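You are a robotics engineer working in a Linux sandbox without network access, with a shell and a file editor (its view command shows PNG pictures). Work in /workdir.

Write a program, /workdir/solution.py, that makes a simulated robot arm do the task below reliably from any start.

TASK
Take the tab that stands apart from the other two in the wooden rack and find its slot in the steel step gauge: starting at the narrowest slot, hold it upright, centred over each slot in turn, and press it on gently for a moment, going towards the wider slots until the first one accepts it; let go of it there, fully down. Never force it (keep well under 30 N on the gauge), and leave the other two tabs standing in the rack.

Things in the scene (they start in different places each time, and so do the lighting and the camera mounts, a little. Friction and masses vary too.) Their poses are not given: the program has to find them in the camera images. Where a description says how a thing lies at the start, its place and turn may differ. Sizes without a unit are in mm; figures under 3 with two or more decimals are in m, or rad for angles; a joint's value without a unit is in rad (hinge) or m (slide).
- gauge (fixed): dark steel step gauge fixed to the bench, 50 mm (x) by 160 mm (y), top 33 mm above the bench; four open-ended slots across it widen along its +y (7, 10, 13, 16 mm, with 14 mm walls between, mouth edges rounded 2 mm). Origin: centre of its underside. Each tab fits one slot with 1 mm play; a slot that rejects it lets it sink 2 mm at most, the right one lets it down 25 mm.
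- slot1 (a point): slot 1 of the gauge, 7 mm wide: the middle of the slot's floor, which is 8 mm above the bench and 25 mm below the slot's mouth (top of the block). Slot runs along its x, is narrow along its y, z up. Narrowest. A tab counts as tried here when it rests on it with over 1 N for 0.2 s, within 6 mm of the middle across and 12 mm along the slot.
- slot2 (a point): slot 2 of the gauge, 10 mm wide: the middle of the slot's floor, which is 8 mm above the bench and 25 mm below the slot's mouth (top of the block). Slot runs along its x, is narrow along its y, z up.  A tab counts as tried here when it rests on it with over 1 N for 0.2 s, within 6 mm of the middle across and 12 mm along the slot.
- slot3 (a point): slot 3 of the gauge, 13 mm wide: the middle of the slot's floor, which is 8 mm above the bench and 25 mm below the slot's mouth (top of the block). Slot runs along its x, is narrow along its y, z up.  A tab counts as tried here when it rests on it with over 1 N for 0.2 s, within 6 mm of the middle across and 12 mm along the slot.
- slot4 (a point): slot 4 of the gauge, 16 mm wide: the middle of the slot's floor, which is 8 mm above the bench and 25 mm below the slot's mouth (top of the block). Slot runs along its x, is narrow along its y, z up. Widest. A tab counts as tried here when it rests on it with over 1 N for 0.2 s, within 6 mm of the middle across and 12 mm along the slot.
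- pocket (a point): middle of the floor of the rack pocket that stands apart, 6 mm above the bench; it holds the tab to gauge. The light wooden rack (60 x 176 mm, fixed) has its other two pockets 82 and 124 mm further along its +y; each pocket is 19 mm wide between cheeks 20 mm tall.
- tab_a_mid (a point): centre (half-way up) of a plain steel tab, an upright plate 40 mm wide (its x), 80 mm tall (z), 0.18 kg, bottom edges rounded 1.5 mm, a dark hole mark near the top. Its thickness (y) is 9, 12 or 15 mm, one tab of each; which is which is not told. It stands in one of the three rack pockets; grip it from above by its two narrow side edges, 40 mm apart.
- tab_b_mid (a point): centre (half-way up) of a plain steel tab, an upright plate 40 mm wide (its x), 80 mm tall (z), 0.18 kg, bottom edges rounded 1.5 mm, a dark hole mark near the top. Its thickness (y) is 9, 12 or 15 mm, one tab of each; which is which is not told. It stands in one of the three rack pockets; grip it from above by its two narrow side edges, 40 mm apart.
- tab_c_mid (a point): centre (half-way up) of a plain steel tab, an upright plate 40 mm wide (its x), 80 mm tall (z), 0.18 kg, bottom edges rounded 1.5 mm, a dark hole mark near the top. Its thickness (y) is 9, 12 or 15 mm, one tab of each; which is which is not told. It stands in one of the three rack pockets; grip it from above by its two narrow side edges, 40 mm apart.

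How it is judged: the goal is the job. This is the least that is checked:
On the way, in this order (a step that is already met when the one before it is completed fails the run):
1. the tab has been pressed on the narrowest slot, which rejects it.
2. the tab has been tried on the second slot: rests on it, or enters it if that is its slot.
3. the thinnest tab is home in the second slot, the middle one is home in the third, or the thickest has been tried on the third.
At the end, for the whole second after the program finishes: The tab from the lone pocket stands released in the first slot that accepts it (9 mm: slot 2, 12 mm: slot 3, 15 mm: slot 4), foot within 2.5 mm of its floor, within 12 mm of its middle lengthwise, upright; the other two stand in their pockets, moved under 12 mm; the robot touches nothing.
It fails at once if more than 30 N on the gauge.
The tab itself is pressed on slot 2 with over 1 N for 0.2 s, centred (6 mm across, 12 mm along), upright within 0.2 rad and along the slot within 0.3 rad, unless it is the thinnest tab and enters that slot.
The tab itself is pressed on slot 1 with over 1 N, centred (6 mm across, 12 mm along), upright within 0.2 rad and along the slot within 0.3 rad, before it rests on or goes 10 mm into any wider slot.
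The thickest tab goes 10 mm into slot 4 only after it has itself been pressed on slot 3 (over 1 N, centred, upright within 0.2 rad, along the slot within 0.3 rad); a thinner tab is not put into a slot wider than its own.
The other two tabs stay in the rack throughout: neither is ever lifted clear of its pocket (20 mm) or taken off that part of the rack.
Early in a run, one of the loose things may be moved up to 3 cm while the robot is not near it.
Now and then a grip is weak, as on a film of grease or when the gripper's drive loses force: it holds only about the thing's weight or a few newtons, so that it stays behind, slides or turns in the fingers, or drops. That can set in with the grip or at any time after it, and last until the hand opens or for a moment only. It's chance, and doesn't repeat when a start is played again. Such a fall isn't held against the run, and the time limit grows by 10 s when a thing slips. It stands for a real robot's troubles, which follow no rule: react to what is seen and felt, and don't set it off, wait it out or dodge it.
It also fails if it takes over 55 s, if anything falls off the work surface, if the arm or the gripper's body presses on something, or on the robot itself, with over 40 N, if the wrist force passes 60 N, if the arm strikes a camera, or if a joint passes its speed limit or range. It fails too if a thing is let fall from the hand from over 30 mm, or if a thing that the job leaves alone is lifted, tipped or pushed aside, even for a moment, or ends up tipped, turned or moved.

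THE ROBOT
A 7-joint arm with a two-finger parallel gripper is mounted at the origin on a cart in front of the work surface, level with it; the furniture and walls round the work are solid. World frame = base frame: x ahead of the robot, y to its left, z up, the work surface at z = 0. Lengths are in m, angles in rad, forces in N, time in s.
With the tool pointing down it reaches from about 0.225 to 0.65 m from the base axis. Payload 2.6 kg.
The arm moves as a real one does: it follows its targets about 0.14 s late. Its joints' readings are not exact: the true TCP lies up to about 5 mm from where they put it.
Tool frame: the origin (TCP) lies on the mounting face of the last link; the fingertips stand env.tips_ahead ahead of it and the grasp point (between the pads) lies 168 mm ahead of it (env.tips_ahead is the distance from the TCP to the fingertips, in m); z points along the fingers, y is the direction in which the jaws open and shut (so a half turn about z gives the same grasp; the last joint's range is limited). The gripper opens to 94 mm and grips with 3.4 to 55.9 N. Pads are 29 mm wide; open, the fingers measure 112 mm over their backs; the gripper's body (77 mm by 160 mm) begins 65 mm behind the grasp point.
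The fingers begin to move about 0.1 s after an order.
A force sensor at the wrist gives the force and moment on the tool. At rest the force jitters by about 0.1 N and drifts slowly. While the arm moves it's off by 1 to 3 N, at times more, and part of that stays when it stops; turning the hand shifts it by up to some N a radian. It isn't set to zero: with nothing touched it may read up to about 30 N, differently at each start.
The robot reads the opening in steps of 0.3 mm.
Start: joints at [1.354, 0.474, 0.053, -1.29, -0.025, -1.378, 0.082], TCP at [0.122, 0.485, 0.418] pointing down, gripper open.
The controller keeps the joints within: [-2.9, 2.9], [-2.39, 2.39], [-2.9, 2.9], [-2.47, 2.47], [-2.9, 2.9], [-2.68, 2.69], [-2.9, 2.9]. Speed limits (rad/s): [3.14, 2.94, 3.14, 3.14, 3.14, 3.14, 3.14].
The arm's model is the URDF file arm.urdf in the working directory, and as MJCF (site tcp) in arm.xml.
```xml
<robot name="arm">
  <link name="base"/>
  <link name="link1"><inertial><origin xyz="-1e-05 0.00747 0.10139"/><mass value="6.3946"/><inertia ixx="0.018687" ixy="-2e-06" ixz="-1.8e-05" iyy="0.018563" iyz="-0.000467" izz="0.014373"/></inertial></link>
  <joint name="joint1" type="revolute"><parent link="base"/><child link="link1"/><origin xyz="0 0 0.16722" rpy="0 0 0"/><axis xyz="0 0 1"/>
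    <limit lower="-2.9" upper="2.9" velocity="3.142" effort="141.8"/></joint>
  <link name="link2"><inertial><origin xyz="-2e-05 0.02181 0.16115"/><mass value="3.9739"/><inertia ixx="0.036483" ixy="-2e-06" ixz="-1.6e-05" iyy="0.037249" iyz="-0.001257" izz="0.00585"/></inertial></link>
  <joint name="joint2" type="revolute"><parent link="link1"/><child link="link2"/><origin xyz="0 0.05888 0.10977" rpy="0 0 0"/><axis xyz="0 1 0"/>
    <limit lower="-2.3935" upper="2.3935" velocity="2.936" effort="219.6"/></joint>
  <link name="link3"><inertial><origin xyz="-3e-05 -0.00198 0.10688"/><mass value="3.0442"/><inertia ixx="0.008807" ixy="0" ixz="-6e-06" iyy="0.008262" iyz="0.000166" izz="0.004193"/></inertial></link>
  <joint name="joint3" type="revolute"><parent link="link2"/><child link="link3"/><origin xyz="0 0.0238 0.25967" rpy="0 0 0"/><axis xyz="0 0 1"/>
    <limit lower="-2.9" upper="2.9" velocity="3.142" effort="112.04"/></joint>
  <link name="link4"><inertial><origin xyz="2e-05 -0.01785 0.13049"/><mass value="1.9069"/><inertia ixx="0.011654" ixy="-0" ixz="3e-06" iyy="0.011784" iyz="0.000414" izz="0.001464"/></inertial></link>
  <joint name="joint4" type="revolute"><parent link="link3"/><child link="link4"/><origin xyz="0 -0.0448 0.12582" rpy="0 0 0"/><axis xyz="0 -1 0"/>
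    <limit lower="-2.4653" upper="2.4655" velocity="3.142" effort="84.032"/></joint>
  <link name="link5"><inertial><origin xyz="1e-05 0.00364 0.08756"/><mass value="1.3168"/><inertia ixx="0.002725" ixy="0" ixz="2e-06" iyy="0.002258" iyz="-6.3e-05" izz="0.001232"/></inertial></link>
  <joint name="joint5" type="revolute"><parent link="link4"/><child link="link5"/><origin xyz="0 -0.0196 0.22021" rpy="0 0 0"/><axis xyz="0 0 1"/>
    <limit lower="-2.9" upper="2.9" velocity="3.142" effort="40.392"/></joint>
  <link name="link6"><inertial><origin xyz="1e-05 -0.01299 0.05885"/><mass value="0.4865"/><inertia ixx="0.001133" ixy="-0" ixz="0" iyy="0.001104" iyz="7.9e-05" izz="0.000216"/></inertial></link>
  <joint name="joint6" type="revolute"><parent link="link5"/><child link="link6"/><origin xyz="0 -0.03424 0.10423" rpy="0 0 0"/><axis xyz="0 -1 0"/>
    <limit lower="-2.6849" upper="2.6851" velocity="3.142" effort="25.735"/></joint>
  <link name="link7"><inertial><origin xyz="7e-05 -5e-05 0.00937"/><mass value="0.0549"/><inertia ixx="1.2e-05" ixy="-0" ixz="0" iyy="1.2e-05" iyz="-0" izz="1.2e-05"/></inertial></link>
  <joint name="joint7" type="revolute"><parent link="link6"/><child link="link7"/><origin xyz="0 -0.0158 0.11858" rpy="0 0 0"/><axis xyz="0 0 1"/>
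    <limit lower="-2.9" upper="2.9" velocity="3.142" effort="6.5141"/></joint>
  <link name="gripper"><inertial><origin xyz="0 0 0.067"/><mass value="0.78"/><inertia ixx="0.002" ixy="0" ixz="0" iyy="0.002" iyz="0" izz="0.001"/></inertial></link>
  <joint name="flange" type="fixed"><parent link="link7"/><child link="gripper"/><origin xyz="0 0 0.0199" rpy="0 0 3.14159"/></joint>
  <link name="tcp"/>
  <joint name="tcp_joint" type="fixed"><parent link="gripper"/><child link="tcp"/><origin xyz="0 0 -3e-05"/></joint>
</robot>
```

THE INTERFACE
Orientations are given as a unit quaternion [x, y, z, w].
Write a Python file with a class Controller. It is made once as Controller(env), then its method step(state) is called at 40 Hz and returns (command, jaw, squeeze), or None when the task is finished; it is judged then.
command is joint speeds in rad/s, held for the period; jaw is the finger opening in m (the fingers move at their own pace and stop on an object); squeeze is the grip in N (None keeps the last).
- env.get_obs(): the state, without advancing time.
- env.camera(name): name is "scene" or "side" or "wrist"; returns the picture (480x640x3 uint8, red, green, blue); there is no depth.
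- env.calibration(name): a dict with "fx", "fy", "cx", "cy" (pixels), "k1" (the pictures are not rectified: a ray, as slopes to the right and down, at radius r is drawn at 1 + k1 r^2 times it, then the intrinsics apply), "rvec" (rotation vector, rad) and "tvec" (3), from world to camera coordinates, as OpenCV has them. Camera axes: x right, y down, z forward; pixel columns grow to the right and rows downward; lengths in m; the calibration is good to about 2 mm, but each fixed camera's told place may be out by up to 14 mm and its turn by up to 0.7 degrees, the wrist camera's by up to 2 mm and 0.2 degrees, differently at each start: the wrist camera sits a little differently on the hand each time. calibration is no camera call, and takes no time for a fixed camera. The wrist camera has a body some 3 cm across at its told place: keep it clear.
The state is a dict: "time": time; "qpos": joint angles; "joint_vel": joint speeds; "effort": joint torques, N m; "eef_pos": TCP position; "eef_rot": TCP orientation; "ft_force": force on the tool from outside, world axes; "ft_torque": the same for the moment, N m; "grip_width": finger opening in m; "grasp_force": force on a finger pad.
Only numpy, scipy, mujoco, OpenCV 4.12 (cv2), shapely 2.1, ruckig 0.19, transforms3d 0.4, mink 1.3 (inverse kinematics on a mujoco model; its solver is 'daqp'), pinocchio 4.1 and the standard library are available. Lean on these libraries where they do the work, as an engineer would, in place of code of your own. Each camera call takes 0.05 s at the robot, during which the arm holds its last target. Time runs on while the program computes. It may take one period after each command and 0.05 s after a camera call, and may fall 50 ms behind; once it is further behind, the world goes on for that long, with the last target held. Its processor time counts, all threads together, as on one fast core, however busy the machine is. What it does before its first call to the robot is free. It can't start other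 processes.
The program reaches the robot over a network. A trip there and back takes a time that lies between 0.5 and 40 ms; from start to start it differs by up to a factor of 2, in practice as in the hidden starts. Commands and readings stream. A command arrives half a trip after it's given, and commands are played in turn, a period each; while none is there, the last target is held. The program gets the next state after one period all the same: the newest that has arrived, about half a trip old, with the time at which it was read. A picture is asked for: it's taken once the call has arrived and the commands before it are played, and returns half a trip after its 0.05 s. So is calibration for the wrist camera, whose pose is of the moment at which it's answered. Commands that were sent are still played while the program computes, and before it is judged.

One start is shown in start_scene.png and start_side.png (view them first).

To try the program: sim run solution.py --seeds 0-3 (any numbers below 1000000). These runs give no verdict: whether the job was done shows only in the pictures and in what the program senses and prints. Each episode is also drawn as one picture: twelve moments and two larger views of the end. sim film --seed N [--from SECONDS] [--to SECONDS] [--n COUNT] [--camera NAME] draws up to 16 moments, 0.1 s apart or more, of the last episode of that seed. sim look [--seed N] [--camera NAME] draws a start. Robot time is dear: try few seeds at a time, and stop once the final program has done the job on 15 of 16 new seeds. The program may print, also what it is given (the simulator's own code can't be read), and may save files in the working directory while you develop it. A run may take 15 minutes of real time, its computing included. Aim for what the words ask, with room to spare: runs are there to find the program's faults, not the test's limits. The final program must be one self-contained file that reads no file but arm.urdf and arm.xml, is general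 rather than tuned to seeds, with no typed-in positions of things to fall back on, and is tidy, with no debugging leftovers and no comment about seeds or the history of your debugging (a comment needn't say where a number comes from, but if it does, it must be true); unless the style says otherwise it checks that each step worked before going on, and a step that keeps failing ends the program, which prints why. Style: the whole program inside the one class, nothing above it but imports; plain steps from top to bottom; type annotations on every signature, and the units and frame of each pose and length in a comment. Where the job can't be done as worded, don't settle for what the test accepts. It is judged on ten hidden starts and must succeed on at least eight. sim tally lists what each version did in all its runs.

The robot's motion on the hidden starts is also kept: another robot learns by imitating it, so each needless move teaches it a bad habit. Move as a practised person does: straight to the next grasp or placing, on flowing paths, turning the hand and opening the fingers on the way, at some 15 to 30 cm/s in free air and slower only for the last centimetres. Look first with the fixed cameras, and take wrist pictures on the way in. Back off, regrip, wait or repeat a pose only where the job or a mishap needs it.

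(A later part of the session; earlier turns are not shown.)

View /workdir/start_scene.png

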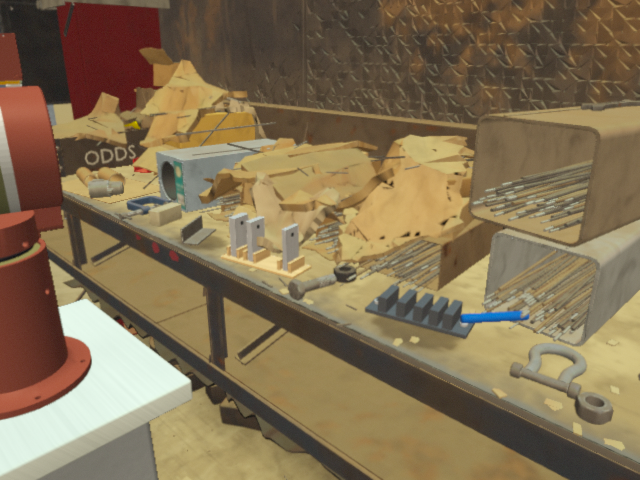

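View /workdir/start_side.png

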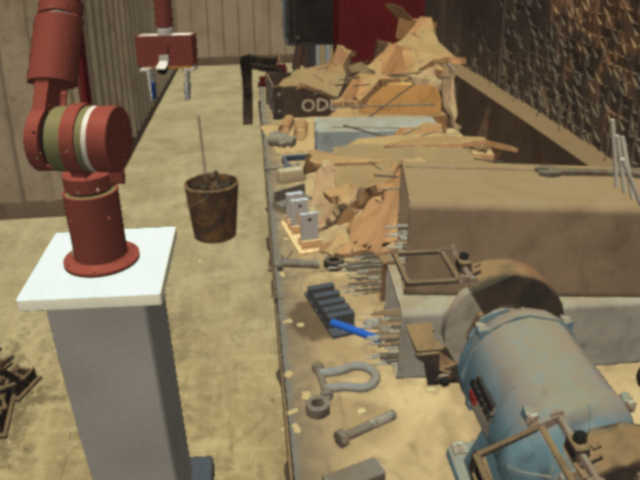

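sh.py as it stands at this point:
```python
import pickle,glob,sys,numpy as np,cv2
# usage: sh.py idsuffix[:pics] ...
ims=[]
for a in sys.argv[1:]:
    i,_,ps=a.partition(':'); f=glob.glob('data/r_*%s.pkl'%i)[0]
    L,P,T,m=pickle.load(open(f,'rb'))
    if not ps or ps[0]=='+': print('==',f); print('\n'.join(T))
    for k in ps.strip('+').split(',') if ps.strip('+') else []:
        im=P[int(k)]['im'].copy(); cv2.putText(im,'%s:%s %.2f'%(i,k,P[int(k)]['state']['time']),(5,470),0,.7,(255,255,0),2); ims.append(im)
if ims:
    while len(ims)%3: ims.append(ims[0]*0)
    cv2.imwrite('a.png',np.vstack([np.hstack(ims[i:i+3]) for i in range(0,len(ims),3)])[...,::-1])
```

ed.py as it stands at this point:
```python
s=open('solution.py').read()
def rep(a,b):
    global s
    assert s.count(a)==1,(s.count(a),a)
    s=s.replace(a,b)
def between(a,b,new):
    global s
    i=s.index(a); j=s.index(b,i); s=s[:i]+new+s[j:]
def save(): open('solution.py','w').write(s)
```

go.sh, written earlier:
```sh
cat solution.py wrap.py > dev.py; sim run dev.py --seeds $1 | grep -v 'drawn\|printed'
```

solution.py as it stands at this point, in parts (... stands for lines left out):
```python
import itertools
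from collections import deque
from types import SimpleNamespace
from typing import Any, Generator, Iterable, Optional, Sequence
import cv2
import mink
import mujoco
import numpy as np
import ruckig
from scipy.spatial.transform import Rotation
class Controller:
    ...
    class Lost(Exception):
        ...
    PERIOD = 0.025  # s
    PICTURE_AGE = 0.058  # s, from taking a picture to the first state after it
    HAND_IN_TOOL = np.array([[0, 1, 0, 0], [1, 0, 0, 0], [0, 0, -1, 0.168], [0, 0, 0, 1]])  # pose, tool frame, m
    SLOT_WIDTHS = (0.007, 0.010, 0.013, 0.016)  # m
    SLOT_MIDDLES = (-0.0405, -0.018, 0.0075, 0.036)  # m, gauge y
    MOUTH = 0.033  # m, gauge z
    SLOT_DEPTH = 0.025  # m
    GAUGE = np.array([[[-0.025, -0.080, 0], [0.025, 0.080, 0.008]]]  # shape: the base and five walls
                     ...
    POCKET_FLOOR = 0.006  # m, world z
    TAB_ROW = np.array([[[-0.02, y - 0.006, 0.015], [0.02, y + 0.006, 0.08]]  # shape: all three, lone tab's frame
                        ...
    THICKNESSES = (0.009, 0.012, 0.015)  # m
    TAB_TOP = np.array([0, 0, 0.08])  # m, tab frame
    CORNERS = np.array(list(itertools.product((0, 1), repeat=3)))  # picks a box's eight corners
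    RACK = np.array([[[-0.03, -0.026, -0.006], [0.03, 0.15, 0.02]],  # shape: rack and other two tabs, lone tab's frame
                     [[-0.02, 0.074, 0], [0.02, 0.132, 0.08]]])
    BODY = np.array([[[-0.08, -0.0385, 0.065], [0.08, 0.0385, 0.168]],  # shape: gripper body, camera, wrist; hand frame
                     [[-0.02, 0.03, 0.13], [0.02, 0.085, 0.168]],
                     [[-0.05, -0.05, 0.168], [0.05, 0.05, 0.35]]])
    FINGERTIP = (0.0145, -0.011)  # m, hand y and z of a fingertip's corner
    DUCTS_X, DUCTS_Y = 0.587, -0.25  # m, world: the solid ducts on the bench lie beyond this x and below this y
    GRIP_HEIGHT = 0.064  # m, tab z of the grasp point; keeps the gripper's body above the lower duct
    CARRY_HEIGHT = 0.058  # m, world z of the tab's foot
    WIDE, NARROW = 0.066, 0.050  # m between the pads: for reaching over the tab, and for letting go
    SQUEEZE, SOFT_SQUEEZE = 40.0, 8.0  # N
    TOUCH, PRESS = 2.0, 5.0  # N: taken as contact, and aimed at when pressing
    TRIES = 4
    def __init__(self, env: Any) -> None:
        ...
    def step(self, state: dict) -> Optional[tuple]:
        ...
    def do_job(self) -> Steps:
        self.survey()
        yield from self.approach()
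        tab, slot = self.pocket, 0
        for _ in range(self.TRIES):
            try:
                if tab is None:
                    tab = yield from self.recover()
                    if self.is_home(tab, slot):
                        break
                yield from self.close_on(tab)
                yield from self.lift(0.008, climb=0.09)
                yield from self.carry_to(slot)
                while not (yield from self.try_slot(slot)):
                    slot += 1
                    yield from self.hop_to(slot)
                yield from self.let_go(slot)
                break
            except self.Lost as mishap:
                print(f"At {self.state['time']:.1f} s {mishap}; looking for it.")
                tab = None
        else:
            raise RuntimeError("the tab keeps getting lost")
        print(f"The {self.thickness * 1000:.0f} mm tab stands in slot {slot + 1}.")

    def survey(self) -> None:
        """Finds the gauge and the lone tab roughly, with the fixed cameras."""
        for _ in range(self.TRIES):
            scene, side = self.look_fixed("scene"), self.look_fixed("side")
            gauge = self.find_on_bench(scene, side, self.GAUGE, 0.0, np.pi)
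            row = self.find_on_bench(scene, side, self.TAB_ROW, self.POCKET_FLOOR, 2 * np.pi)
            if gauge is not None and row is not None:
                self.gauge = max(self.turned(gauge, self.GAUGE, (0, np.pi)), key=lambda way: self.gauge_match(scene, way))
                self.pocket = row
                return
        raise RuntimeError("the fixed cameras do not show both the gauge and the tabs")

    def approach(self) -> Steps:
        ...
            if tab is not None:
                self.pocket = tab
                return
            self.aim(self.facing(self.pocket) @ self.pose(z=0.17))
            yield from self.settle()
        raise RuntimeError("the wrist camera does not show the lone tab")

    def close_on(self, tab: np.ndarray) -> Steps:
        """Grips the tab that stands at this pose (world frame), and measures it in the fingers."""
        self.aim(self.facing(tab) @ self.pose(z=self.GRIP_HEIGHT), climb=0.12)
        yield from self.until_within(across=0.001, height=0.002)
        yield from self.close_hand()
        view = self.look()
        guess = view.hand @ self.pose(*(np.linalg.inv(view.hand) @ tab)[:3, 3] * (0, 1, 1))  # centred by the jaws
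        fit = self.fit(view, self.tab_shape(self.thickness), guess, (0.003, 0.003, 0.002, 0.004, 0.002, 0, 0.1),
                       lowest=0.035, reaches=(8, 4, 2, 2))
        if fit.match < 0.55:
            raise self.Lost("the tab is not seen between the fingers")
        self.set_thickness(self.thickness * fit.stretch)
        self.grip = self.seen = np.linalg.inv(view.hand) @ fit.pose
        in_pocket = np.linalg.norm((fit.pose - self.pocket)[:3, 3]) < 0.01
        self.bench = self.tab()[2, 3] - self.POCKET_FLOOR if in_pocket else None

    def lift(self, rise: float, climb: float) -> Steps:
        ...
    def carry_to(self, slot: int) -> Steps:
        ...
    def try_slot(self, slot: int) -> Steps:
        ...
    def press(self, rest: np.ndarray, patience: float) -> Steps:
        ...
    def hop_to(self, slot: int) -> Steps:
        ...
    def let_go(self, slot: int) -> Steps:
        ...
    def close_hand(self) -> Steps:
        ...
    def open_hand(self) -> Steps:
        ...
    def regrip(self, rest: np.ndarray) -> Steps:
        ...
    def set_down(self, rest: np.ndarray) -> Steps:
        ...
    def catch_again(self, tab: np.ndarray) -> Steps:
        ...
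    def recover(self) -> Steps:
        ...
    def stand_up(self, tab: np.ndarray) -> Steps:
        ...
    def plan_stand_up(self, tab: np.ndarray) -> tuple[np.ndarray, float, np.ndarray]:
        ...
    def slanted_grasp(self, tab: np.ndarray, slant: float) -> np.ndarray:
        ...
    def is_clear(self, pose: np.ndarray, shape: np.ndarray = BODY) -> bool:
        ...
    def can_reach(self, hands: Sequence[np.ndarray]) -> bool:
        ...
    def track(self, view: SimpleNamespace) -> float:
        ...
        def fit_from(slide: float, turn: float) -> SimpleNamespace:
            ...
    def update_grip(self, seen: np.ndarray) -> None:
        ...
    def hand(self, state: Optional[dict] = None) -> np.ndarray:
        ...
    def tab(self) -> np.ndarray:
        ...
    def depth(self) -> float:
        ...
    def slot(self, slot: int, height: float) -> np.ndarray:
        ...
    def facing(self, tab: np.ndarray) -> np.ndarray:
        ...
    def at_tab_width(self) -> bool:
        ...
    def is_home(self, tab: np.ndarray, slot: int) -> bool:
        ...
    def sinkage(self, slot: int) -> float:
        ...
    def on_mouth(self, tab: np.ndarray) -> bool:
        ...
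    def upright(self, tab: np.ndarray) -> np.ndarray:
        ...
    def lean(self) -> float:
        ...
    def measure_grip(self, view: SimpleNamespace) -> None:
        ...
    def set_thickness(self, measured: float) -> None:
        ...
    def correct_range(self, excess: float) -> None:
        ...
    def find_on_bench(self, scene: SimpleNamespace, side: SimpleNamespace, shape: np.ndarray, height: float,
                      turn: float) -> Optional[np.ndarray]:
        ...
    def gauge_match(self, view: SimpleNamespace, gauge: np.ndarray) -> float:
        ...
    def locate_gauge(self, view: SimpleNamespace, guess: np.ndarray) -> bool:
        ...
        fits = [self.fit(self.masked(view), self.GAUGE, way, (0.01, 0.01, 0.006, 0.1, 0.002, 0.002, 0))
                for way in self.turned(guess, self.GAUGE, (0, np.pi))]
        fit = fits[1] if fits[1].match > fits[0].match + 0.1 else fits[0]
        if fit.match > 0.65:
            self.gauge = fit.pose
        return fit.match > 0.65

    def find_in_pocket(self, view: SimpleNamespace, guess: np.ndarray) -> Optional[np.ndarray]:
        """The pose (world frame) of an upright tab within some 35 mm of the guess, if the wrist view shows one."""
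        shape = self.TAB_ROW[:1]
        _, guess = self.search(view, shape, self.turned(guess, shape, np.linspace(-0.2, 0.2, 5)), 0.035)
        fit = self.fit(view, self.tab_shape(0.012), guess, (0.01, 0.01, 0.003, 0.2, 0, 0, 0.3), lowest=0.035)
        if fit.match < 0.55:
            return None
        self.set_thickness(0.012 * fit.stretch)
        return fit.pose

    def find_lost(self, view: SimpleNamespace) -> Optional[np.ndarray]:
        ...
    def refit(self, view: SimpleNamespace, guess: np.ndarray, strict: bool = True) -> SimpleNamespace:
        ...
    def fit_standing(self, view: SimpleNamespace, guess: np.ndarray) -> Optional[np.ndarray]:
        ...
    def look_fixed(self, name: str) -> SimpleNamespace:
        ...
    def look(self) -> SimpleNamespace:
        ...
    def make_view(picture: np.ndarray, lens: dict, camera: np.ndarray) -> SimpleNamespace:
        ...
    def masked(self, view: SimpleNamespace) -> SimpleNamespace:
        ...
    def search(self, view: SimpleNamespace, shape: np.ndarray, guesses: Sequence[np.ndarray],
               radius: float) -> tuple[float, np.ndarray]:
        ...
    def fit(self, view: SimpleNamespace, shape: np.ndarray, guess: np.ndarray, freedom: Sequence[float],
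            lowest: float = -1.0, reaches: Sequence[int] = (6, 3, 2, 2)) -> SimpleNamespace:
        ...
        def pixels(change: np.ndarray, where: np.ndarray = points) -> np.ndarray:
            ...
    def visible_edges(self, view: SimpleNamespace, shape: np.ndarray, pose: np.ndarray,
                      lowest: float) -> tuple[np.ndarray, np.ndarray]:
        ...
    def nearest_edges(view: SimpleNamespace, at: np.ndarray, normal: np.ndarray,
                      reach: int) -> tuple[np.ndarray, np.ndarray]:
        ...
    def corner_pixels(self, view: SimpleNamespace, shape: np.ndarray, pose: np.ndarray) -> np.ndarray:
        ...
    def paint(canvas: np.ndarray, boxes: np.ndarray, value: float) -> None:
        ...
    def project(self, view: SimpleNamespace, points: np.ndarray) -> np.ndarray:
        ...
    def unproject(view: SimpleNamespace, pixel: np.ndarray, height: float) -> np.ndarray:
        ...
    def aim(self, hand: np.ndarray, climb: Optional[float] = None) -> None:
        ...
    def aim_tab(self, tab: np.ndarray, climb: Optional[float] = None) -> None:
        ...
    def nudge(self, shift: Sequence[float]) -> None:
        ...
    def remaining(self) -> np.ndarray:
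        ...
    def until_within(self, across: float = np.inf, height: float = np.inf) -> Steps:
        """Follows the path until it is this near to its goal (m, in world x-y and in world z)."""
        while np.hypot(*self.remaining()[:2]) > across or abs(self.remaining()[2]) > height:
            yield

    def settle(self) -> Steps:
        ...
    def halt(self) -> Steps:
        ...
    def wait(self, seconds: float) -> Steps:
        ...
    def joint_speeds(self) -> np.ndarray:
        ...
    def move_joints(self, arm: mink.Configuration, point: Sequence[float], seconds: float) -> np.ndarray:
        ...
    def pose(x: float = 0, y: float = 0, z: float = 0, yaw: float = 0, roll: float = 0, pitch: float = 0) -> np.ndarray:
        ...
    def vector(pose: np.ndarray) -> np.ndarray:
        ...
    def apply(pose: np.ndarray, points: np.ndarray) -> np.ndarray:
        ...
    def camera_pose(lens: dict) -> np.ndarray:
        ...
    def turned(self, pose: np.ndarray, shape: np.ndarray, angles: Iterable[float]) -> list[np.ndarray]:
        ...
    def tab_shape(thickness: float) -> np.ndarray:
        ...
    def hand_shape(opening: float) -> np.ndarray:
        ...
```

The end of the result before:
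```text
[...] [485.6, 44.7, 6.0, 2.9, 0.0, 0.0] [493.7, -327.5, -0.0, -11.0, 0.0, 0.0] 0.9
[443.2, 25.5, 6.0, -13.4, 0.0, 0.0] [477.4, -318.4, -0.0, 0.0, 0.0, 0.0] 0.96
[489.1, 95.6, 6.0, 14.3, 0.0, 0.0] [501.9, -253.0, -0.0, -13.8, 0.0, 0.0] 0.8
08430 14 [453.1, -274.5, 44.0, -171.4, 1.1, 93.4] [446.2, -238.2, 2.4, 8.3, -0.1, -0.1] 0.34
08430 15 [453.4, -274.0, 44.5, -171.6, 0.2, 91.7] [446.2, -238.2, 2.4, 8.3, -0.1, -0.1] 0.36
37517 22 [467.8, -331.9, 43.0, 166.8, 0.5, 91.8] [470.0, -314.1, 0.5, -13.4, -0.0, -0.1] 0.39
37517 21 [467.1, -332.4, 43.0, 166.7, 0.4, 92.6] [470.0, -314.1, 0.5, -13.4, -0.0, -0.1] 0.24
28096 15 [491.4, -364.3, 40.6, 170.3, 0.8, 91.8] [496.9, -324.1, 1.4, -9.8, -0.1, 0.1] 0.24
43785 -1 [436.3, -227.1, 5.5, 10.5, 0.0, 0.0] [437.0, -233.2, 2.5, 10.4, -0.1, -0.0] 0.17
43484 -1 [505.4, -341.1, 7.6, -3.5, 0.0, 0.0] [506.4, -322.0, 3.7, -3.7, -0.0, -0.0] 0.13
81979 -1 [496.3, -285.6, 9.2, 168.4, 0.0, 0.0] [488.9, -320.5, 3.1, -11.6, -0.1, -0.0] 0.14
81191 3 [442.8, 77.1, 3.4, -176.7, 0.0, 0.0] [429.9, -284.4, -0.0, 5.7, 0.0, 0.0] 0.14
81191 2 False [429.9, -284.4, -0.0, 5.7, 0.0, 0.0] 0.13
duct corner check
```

```bash
cd /workdir; mv data/r_* old/; sh go.sh 17,19,20,25
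```

```text
seed 17: ran (14.89 s, 0.47 s of it while the program computed)
  peaks (forces smoothed over 0.04 s; joint_speed as a share of its limit): {'wrist_N': 4.15, 'joint_speed': 0.28}
    The 9 mm tab stands in slot 2.
    data/r_1799217192412.pkl minGF 40.0 7.03 range 0.0034|8.30 <press True 0.8000|8.37 range -0.0003|10.85 <press False 4.6000|12.57 <press True 25.1000
seed 19: ran (18.98 s, 0.56 s of it while the program computed)
  peaks (forces smoothed over 0.04 s; joint_speed as a share of its limit): {'wrist_N': 6.83, 'joint_speed': 0.24}
    At 3.8 s the tab is not seen between the fingers; looking for it.
    The 9 mm tab stands in slot 2.
    data/r_1799217208579.pkl minGF 36.3 11.24 range 0.0038|12.52 <press True 0.8000|12.57 range -0.0003|15.00 <press False 4.6000|16.68 <press True 24.9000
seed 20: ran (18.53 s, 0.36 s of it while the program computed)
  peaks (forces smoothed over 0.04 s; joint_speed as a share of its limit): {'wrist_N': 8.48, 'joint_speed': 0.31}
    The 15 mm tab stands in slot 4.
    data/r_1799217197763.pkl minGF 39.9 6.68 range 0.0051|7.86 <press True 0.1000|7.92 range 0.0001|9.92 <press True 0.2000|9.97 range 0.0000|12.12 <press True 1.2000|12.18 range 0.0002|14.60 <press False 4.6000|16.26 <press True 24.8000
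seed 25: ran (16.31 s, 0.41 s of it while the program computed)
  peaks (forces smoothed over 0.04 s; joint_speed as a share of its limit): {'wrist_N': 9.38, 'joint_speed': 0.27}
    The 12 mm tab stands in slot 3.
    data/r_1799217194921.pkl minGF 40.0 6.51 range 0.0026|7.68 <press True 0.2000|7.74 range 0.0001|9.87 <press True 1.1000|9.92 range 0.0000|12.32 <press False 4.6000|14.00 <press True 24.9000
4 run
```

```bash
cd /workdir; python3 sh.py 08579:+2,3,4,5,6,7 92412:8,9,-1 | head -48;  python3 sh.py 97763 | grep -v "fit G\|PIC" | head -40
```

View /workdir/a.png

```text
== data/r_1799217208579.pkl
0.00 PIC 0
0.00 PIC 1
0.00    fit G [446.6, -290.7, -0.0, -12.8, 0.0, -0.0] m0.87 s1.000
0.00    fit G [446.9, -290.1, -0.0, 167.1, 0.0, 0.0] m0.71 s1.000
0.00 >approach
2.22 PIC 2
2.27    fit t12 [425.0, 107.3, 6.2, 4.5, 0.0, 0.0] m0.64 s0.969
2.90 PIC 3
2.95    fit t12 [423.9, 109.4, 4.3, -13.5, 0.0, -0.0] m0.95 s0.736
2.95 <approach None
2.95 >close_on [423.9, 109.4, 4.3, -13.5, 0.0, -0.0]
3.45 >close_hand
3.70 <close_hand None
3.70 PIC 4
3.76    fit t9 [422.7, 109.4, 5.7, -10.6, -0.0, 0.0] m0.44 s0.955
3.76 >recover
3.76 >halt
4.36 <halt None
5.56 PIC 5
5.61    fit t9 [422.5, 109.7, 42.1, 164.3, 0.0, 0.0] m0.94 s1.000
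5.61    fit t9 [422.6, 110.0, 43.3, 164.2, 0.0, 0.0] m0.94 s1.000
5.61    fit t9 [422.5, 111.3, 48.3, 164.2, 0.0, 0.0] m0.94 s1.000
6.91 PIC 6
6.97    fit t9 [422.6, 109.1, 43.9, 164.1, 0.0, -0.0] m1.00 s1.000
6.97 <recover [422.6, 109.1, 3.9, 164.1, 0.0, -0.0]
6.97 >close_on [422.6, 109.1, 3.9, 164.1, 0.0, -0.0]
7.49 >close_hand
7.69 <close_hand None
7.69 PIC 7
7.74    fit t9 [421.2, 109.0, 4.4, -15.9, 0.1, -0.1] m0.97 s0.981
7.74 <close_on None
7.74 >lift 0.0080
8.14 PIC 8
8.20    fit t9 [417.4, 107.7, 80.3, -16.0, 0.4, 0.4] m0.99 s1.000
8.20 track 0.0000 [-0.5, -0.2, -63.4, -0.0, 0.0, 0.0] 40.0000
8.20 <lift None
8.20 >carry_to 0
8.60 PIC 9
8.65    fit t9 [422.1, 96.5, 98.9, -15.3, 0.2, 0.7] m0.99 s1.000
8.65 track 0.0000 [-0.5, -0.2, -63.4, -0.0, 0.0, 0.0] 40.0000
8.65    fit t9 [421.8, 96.7, 33.2, -15.3, 0.2, 0.1] m0.99 s1.000
10.28 PIC 10
10.33    fit t9 [443.5, -284.0, 127.5, -14.4, -0.4, 0.8] m1.00 s1.000
10.33 track 0.0000 [-1.5, 0.1, -63.5, -0.0, 0.0, 0.3] 40.0000
10.33    fit G [463.5, -295.2, -0.6, -12.5, 0.0, 0.0] m0.66 s1.000
10.33    fit G [462.8, -298.2, -0.4, 167.5, -0.0, -0.0] m0.42 s1.000
10.86 PIC 11
== data/r_1799217197763.pkl
0.00 >approach
2.74    fit t12 [473.6, -3.3, 4.8, 13.7, 0.0, -0.0] m0.95 s1.224
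3.40    fit t12 [475.1, -4.8, 5.6, 13.8, -0.0, -0.0] m1.00 s1.227
3.40 <approach None
3.40 >close_on [475.1, -4.8, 5.6, 13.8, -0.0, -0.0]
3.92 >close_hand
4.17 <close_hand None
4.22    fit t15 [474.3, -5.5, 5.5, 13.7, 0.1, 0.0] m0.97 s0.975
4.22 <close_on None
4.22 >lift 0.0080
4.65    fit t15 [471.1, -6.1, 78.5, 13.7, 0.5, 1.7] m0.99 s1.000
4.65 track 0.0000 [-0.4, -0.7, -63.8, -0.1, -0.0, 0.0] 40.0000
4.65 <lift None
4.65 >carry_to 0
5.13    fit t15 [470.9, -18.8, 107.7, 12.4, -0.0, 1.7] m0.98 s1.000
5.13 track 0.0000 [-0.4, -0.7, -63.8, -0.1, -0.0, 0.0] 40.0000
5.13    fit t15 [471.1, -18.9, 41.1, 12.4, -0.0, 0.4] m0.99 s1.000
6.08    fit t15 [449.4, -223.7, 127.5, 3.2, -0.5, 1.0] m0.97 s1.000
6.08 track 0.0000 [-0.1, -0.9, -65.2, -0.1, -0.0, 0.4] 40.0000
6.68    fit t15 [437.0, -267.2, 108.7, 0.7, 0.0, 0.9] m0.98 s1.000
6.68 track 0.0000 [-0.1, -0.9, -65.2, -0.1, -0.0, 0.4] 40.0000
6.68 range 0.0051
6.68 <carry_to None
6.68 >try_slot 0
6.96 >press [435.8, -261.6, 36.3, 0.8, -0.1, 0.0]
7.86 <press True 0.1000
7.92    fit t15 [436.5, -263.3, 96.9, 0.8, -0.2, 1.0] m0.97 s1.000
7.92 track 0.0000 [-0.1, 0.7, -60.2, -0.1, -0.0, 0.4] 39.9000
7.92 range 0.0001
7.92 <try_slot False
7.92 >hop_to 1
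7.92 >lift 0.0020
8.42    fit t15 [433.2, -261.9, 99.3, 0.9, 0.3, 0.9] m0.98 s1.000
8.42 track 0.0000 [-0.1, 0.7, -60.1, -0.1, -0.0, 0.4] 40.0000
8.42 <lift None
8.82 <hop_to None
8.82 >try_slot 1
8.94 >press [435.5, -239.0, 36.3, 0.8, -0.1, 0.0]
9.92 <press True 0.2000
```

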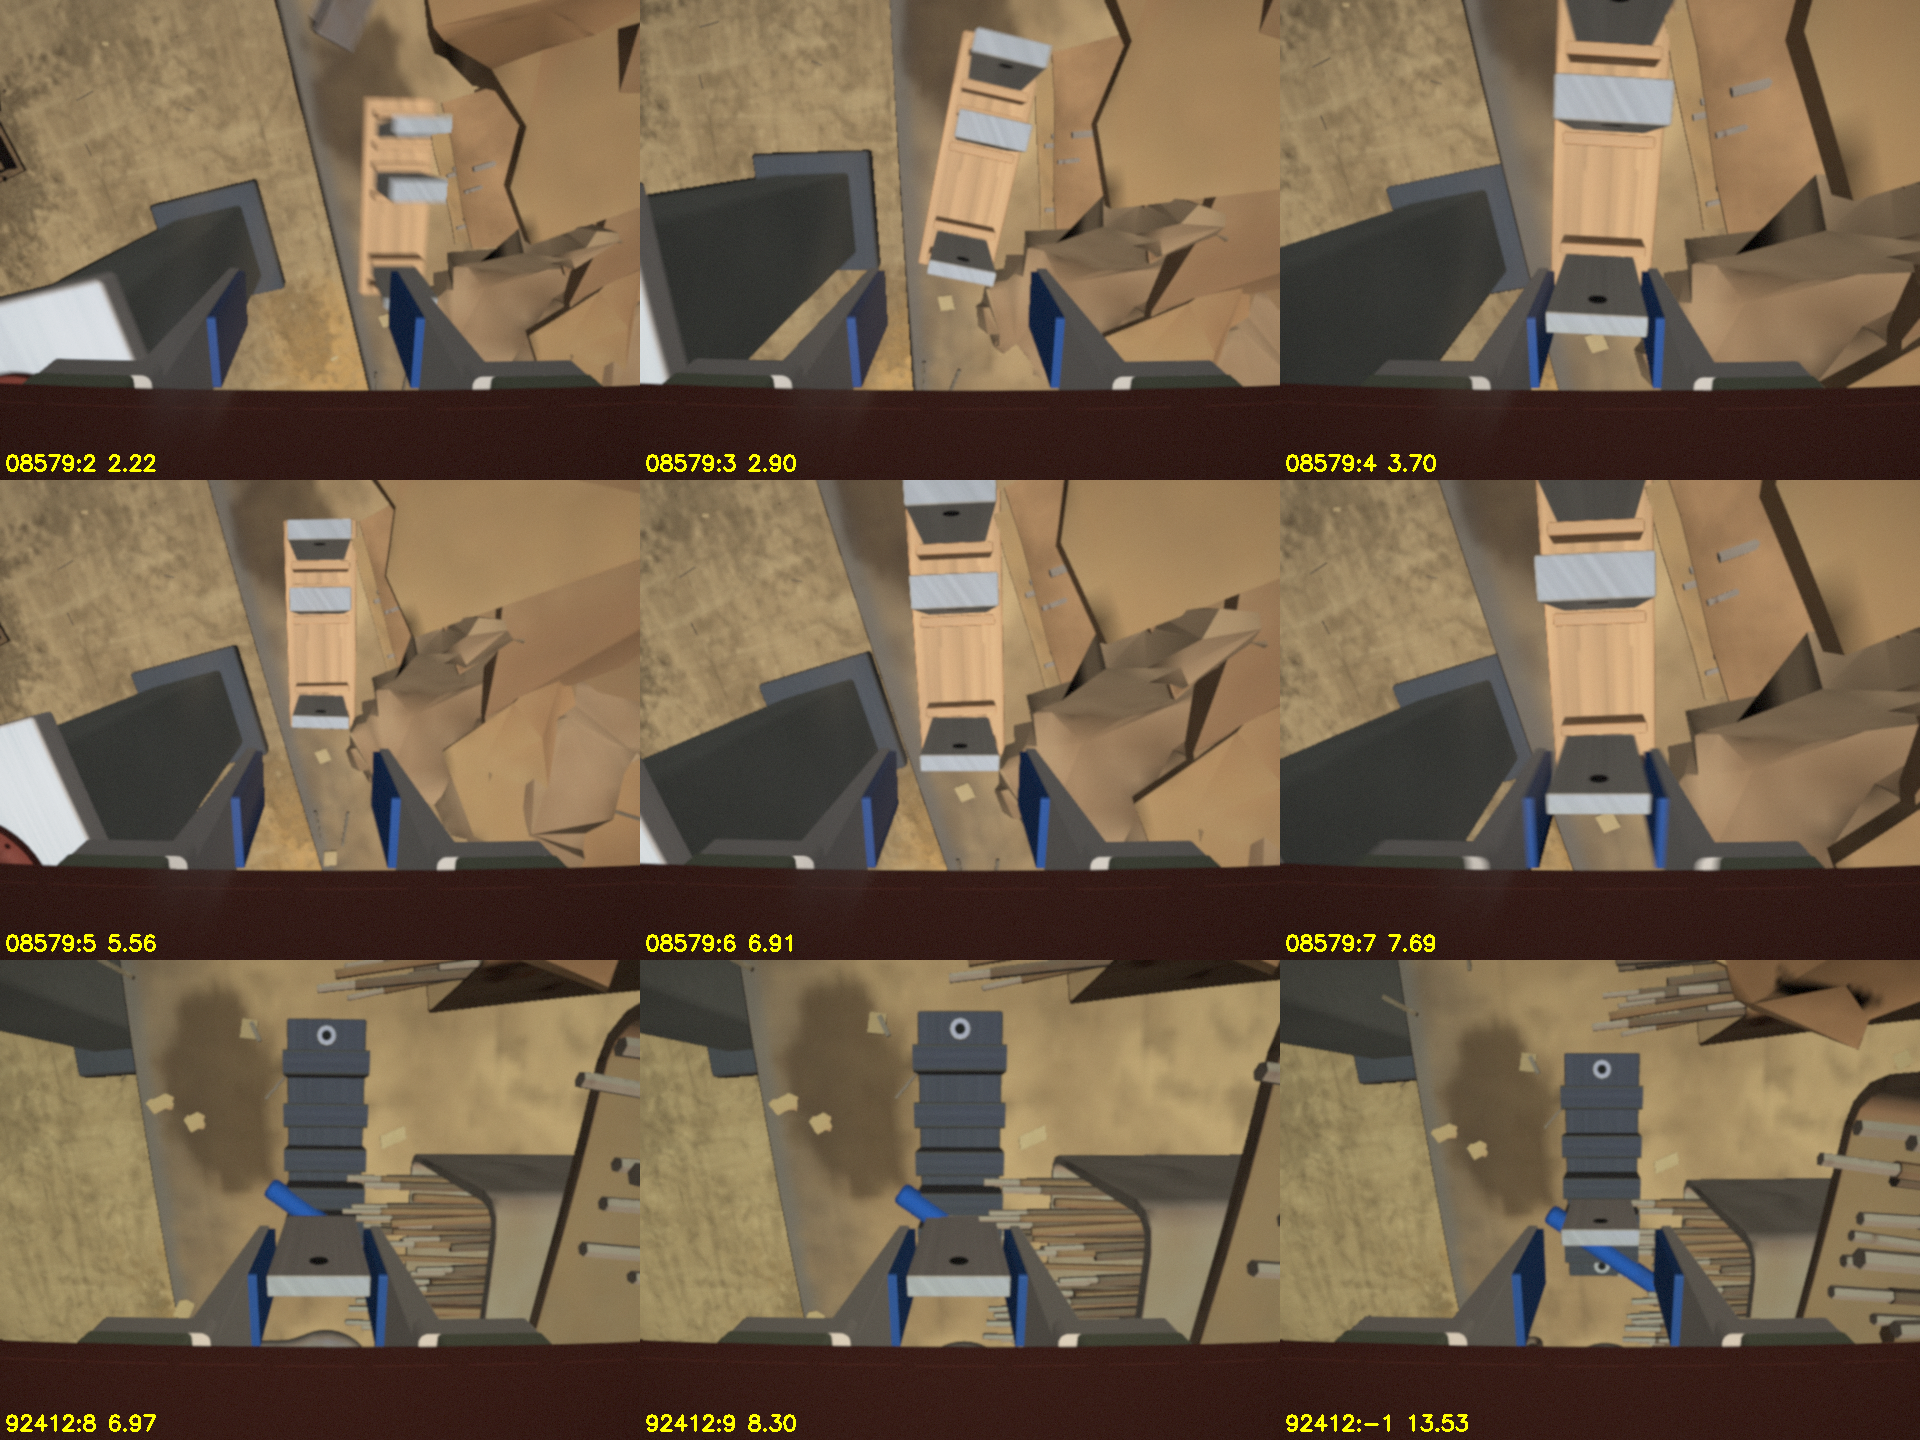

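```bash
cd /workdir; python3 - <<'E'
from ed import *
between('''        for _ in range(self.TRIES):
            view = self.look()
            guesses = self.turned(self.pocket''',"    def close_on(",'''        self.locate_row(self.look())
        for _ in range(self.TRIES):
            self.aim(self.facing(self.pocket) @ self.pose(z=0.11), climb=0.14)
            yield from self.until_within(across=0.003, height=0.03)
            tab = self.find_in_pocket(self.look())
            if tab is None:
                self.aim(self.facing(self.pocket) @ self.pose(z=0.17))
                yield from self.settle()
                self.locate_row(self.look())
                continue
            correction, self.pocket = np.linalg.norm((tab - self.pocket)[:2, 3]), tab  # m
            if correction < 0.009:
                return
        raise RuntimeError("the wrist camera does not show the lone tab")

''')
rep('''    def find_in_pocket(self, view: SimpleNamespace, guess: np.ndarray) -> Optional[np.ndarray]:
        """The pose (world frame) of an upright tab within some 35 mm of the guess, if the wrist view shows one."""
        shape = self.TAB_ROW[:1]
        _, guess = self.search(view, shape, self.turned(guess, shape, np.linspace(-0.2, 0.2, 5)), 0.035)
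''','''    def locate_row(self, view: SimpleNamespace) -> None:
        """Places the lone pocket by the row of three tabs in a wrist view."""
        guesses = self.turned(self.pocket, self.TAB_ROW, np.linspace(-0.12, 0.12, 7))
        self.pocket = self.search(view, self.TAB_ROW, guesses, 0.075)[1]

    def find_in_pocket(self, view: SimpleNamespace) -> Optional[np.ndarray]:
        """The pose (world frame) of an upright tab within some 35 mm of the lone pocket, if the wrist view shows one."""
        shape = self.TAB_ROW[:1]
        _, guess = self.search(view, shape, self.turned(self.pocket, shape, np.linspace(-0.15, 0.15, 5)), 0.035)
''')
rep('''        """Follows the path until it is this near to its goal (m, in world x-y and in world z)."""
        while np.hypot(*self.remaining()[:2]) > across or abs(self.remaining()[2]) > height:
''','''        """Follows the path until it is this near to its goal (m, in world x-y and z); a turn counts at 0.1 m radius."""
        while np.linalg.norm(self.remaining() * (1, 1, 0, 0.1, 0.1, 0.1)) > across or abs(self.remaining()[2]) > height:
''')
rep("guess, (0.003, 0.003, 0.002, 0.004, 0.002, 0, 0.1),","guess, (0.003, 0.003, 0.002, 0.02, 0.002, 0, 0.1),")
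rep("        self.grip = self.seen = np.linalg.inv(view.hand) @ fit.pose\n        in_pocket","        self.grip = self.seen = self.pose(*(np.linalg.inv(view.hand) @ fit.pose)[:3, 3])  # the pads square it\n        in_pocket")
save()
E
cat > fault.py <<'E'

_D=Controller
class Controller(_D):
    t0=None
    def step(s,st):
        r=super().step(st)
        if r is None: return r
        if s.t0 is None and (COND): s.t0=st['time']; print('FAULT at',s.t0)
        if s.t0 is not None and st['time']<s.t0+DUR and s.gripping: return r[0],0.0425,r[2]
        return r
E
cat > gof.sh <<'E'
cat solution.py wrap.py > devf.py; sed "s/COND/$2/; s/DUR/$3/" fault.py >> devf.py; sim run devf.py --seeds $1 | grep -v 'drawn\|printed'
E
mv data/r_* old/
sh gof.sh 4,9 "s.tag=='carry_to' and st['eef_pos'][1]<s.pocket[1,3]-.06" 0.3
sh gof.sh 7 "s.tag=='lift'" 0.9
sh gof.sh 8 "s.tag=='lift' and s.depth()<.005" 0.9
```

```text
seed 4: ran (31.33 s, 0.72 s of it while the program computed)
  peaks (forces smoothed over 0.04 s; joint_speed as a share of its limit): {'wrist_N': 7.09, 'joint_speed': 0.6}
    FAULT at 4.9
    At 5.4 s the tab has left the fingers; looking for it.
    The 9 mm tab stands in slot 2.
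    data/r_1799217341232.pkl minGF 0.0 11.50 <press True 25.1000|17.20 <press True 32.9000|24.85 <press True 3.9000|24.90 range 0.0028|27.27 <press False 4.5000|29.03 <press True 25.4000
seed 9: ran (35.1 s, 0.63 s of it while the program computed)
  peaks (forces smoothed over 0.04 s; joint_speed as a share of its limit): {'wrist_N': 7.99, 'joint_speed': 0.7}
    FAULT at 5.025
    At 5.5 s the tab has left the fingers; looking for it.
    The 15 mm tab stands in slot 4.
    data/r_1799217349332.pkl minGF 0.0 11.62 <press True 26.4000|16.79 <press True 30.8000|24.18 <press True 2.1000|24.23 range 0.0021|26.33 <press True 0.2000|26.38 range 0.0001|28.62 <press True 1.2000|28.67 range 0.0001|31.09 <press False 4.6000|32.77 <press True 24.9000
2 run
seed 7: ran (18.87 s, 0.54 s of it while the program computed)
  peaks (forces smoothed over 0.04 s; joint_speed as a share of its limit): {'wrist_N': 25.33, 'joint_speed': 0.27}
    FAULT at 4.0167
    At 5.1 s the tab has slipped; gripping it anew.
    At 14.6 s the tab has slipped; gripping it anew.
    At 14.9 s the tab has toppled; looking for it.
    The 12 mm tab stands in slot 3.
    data/r_1799217395700.pkl minGF 0.0 4.50 !track 0.0095 [0.3, -0.3, -72.0, -0.1, -0.0, -0.5] 0.0000|5.08 !track 0.0225 [0.8, -0.2, -94.5, 0.1, 0.0, -0.2] 0.0000|8.53 range 0.0018|9.76 <press True 0.5000|9.81 !track 0.0008 [-1.1, -0.3, -61.2, 0.0, 0.0, -0.2] 34.2000|9.81 range -0.0003|12.02 <press True 1.6000|12.07 range 0.0007|14.50 <press False 4.5000|14.55 !track 0.0022 [-1.1, -1.8, -59.4, 0.1, 0.1, -1.7] 34.2000
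1 run
seed 8: ran (34.06 s, 0.83 s of it while the program computed)
  peaks (forces smoothed over 0.04 s; joint_speed as a share of its limit): {'wrist_N': 7.63, 'joint_speed': 0.69}
    FAULT at 8.025
    At 8.6 s the tab is not seen between the fingers; looking for it.
    The 12 mm tab stands in slot 3.
    data/r_1799217474714.pkl minGF 0.0 6.88 range 0.0036|8.03 <press True 0.2000|8.08 range 0.0000|14.45 <press False -5.7000|20.46 <press True 35.3000|27.52 <press True 4.0000|27.57 range 0.0030|30.00 <press False 4.6000|31.70 <press True 25.0000
1 run
```

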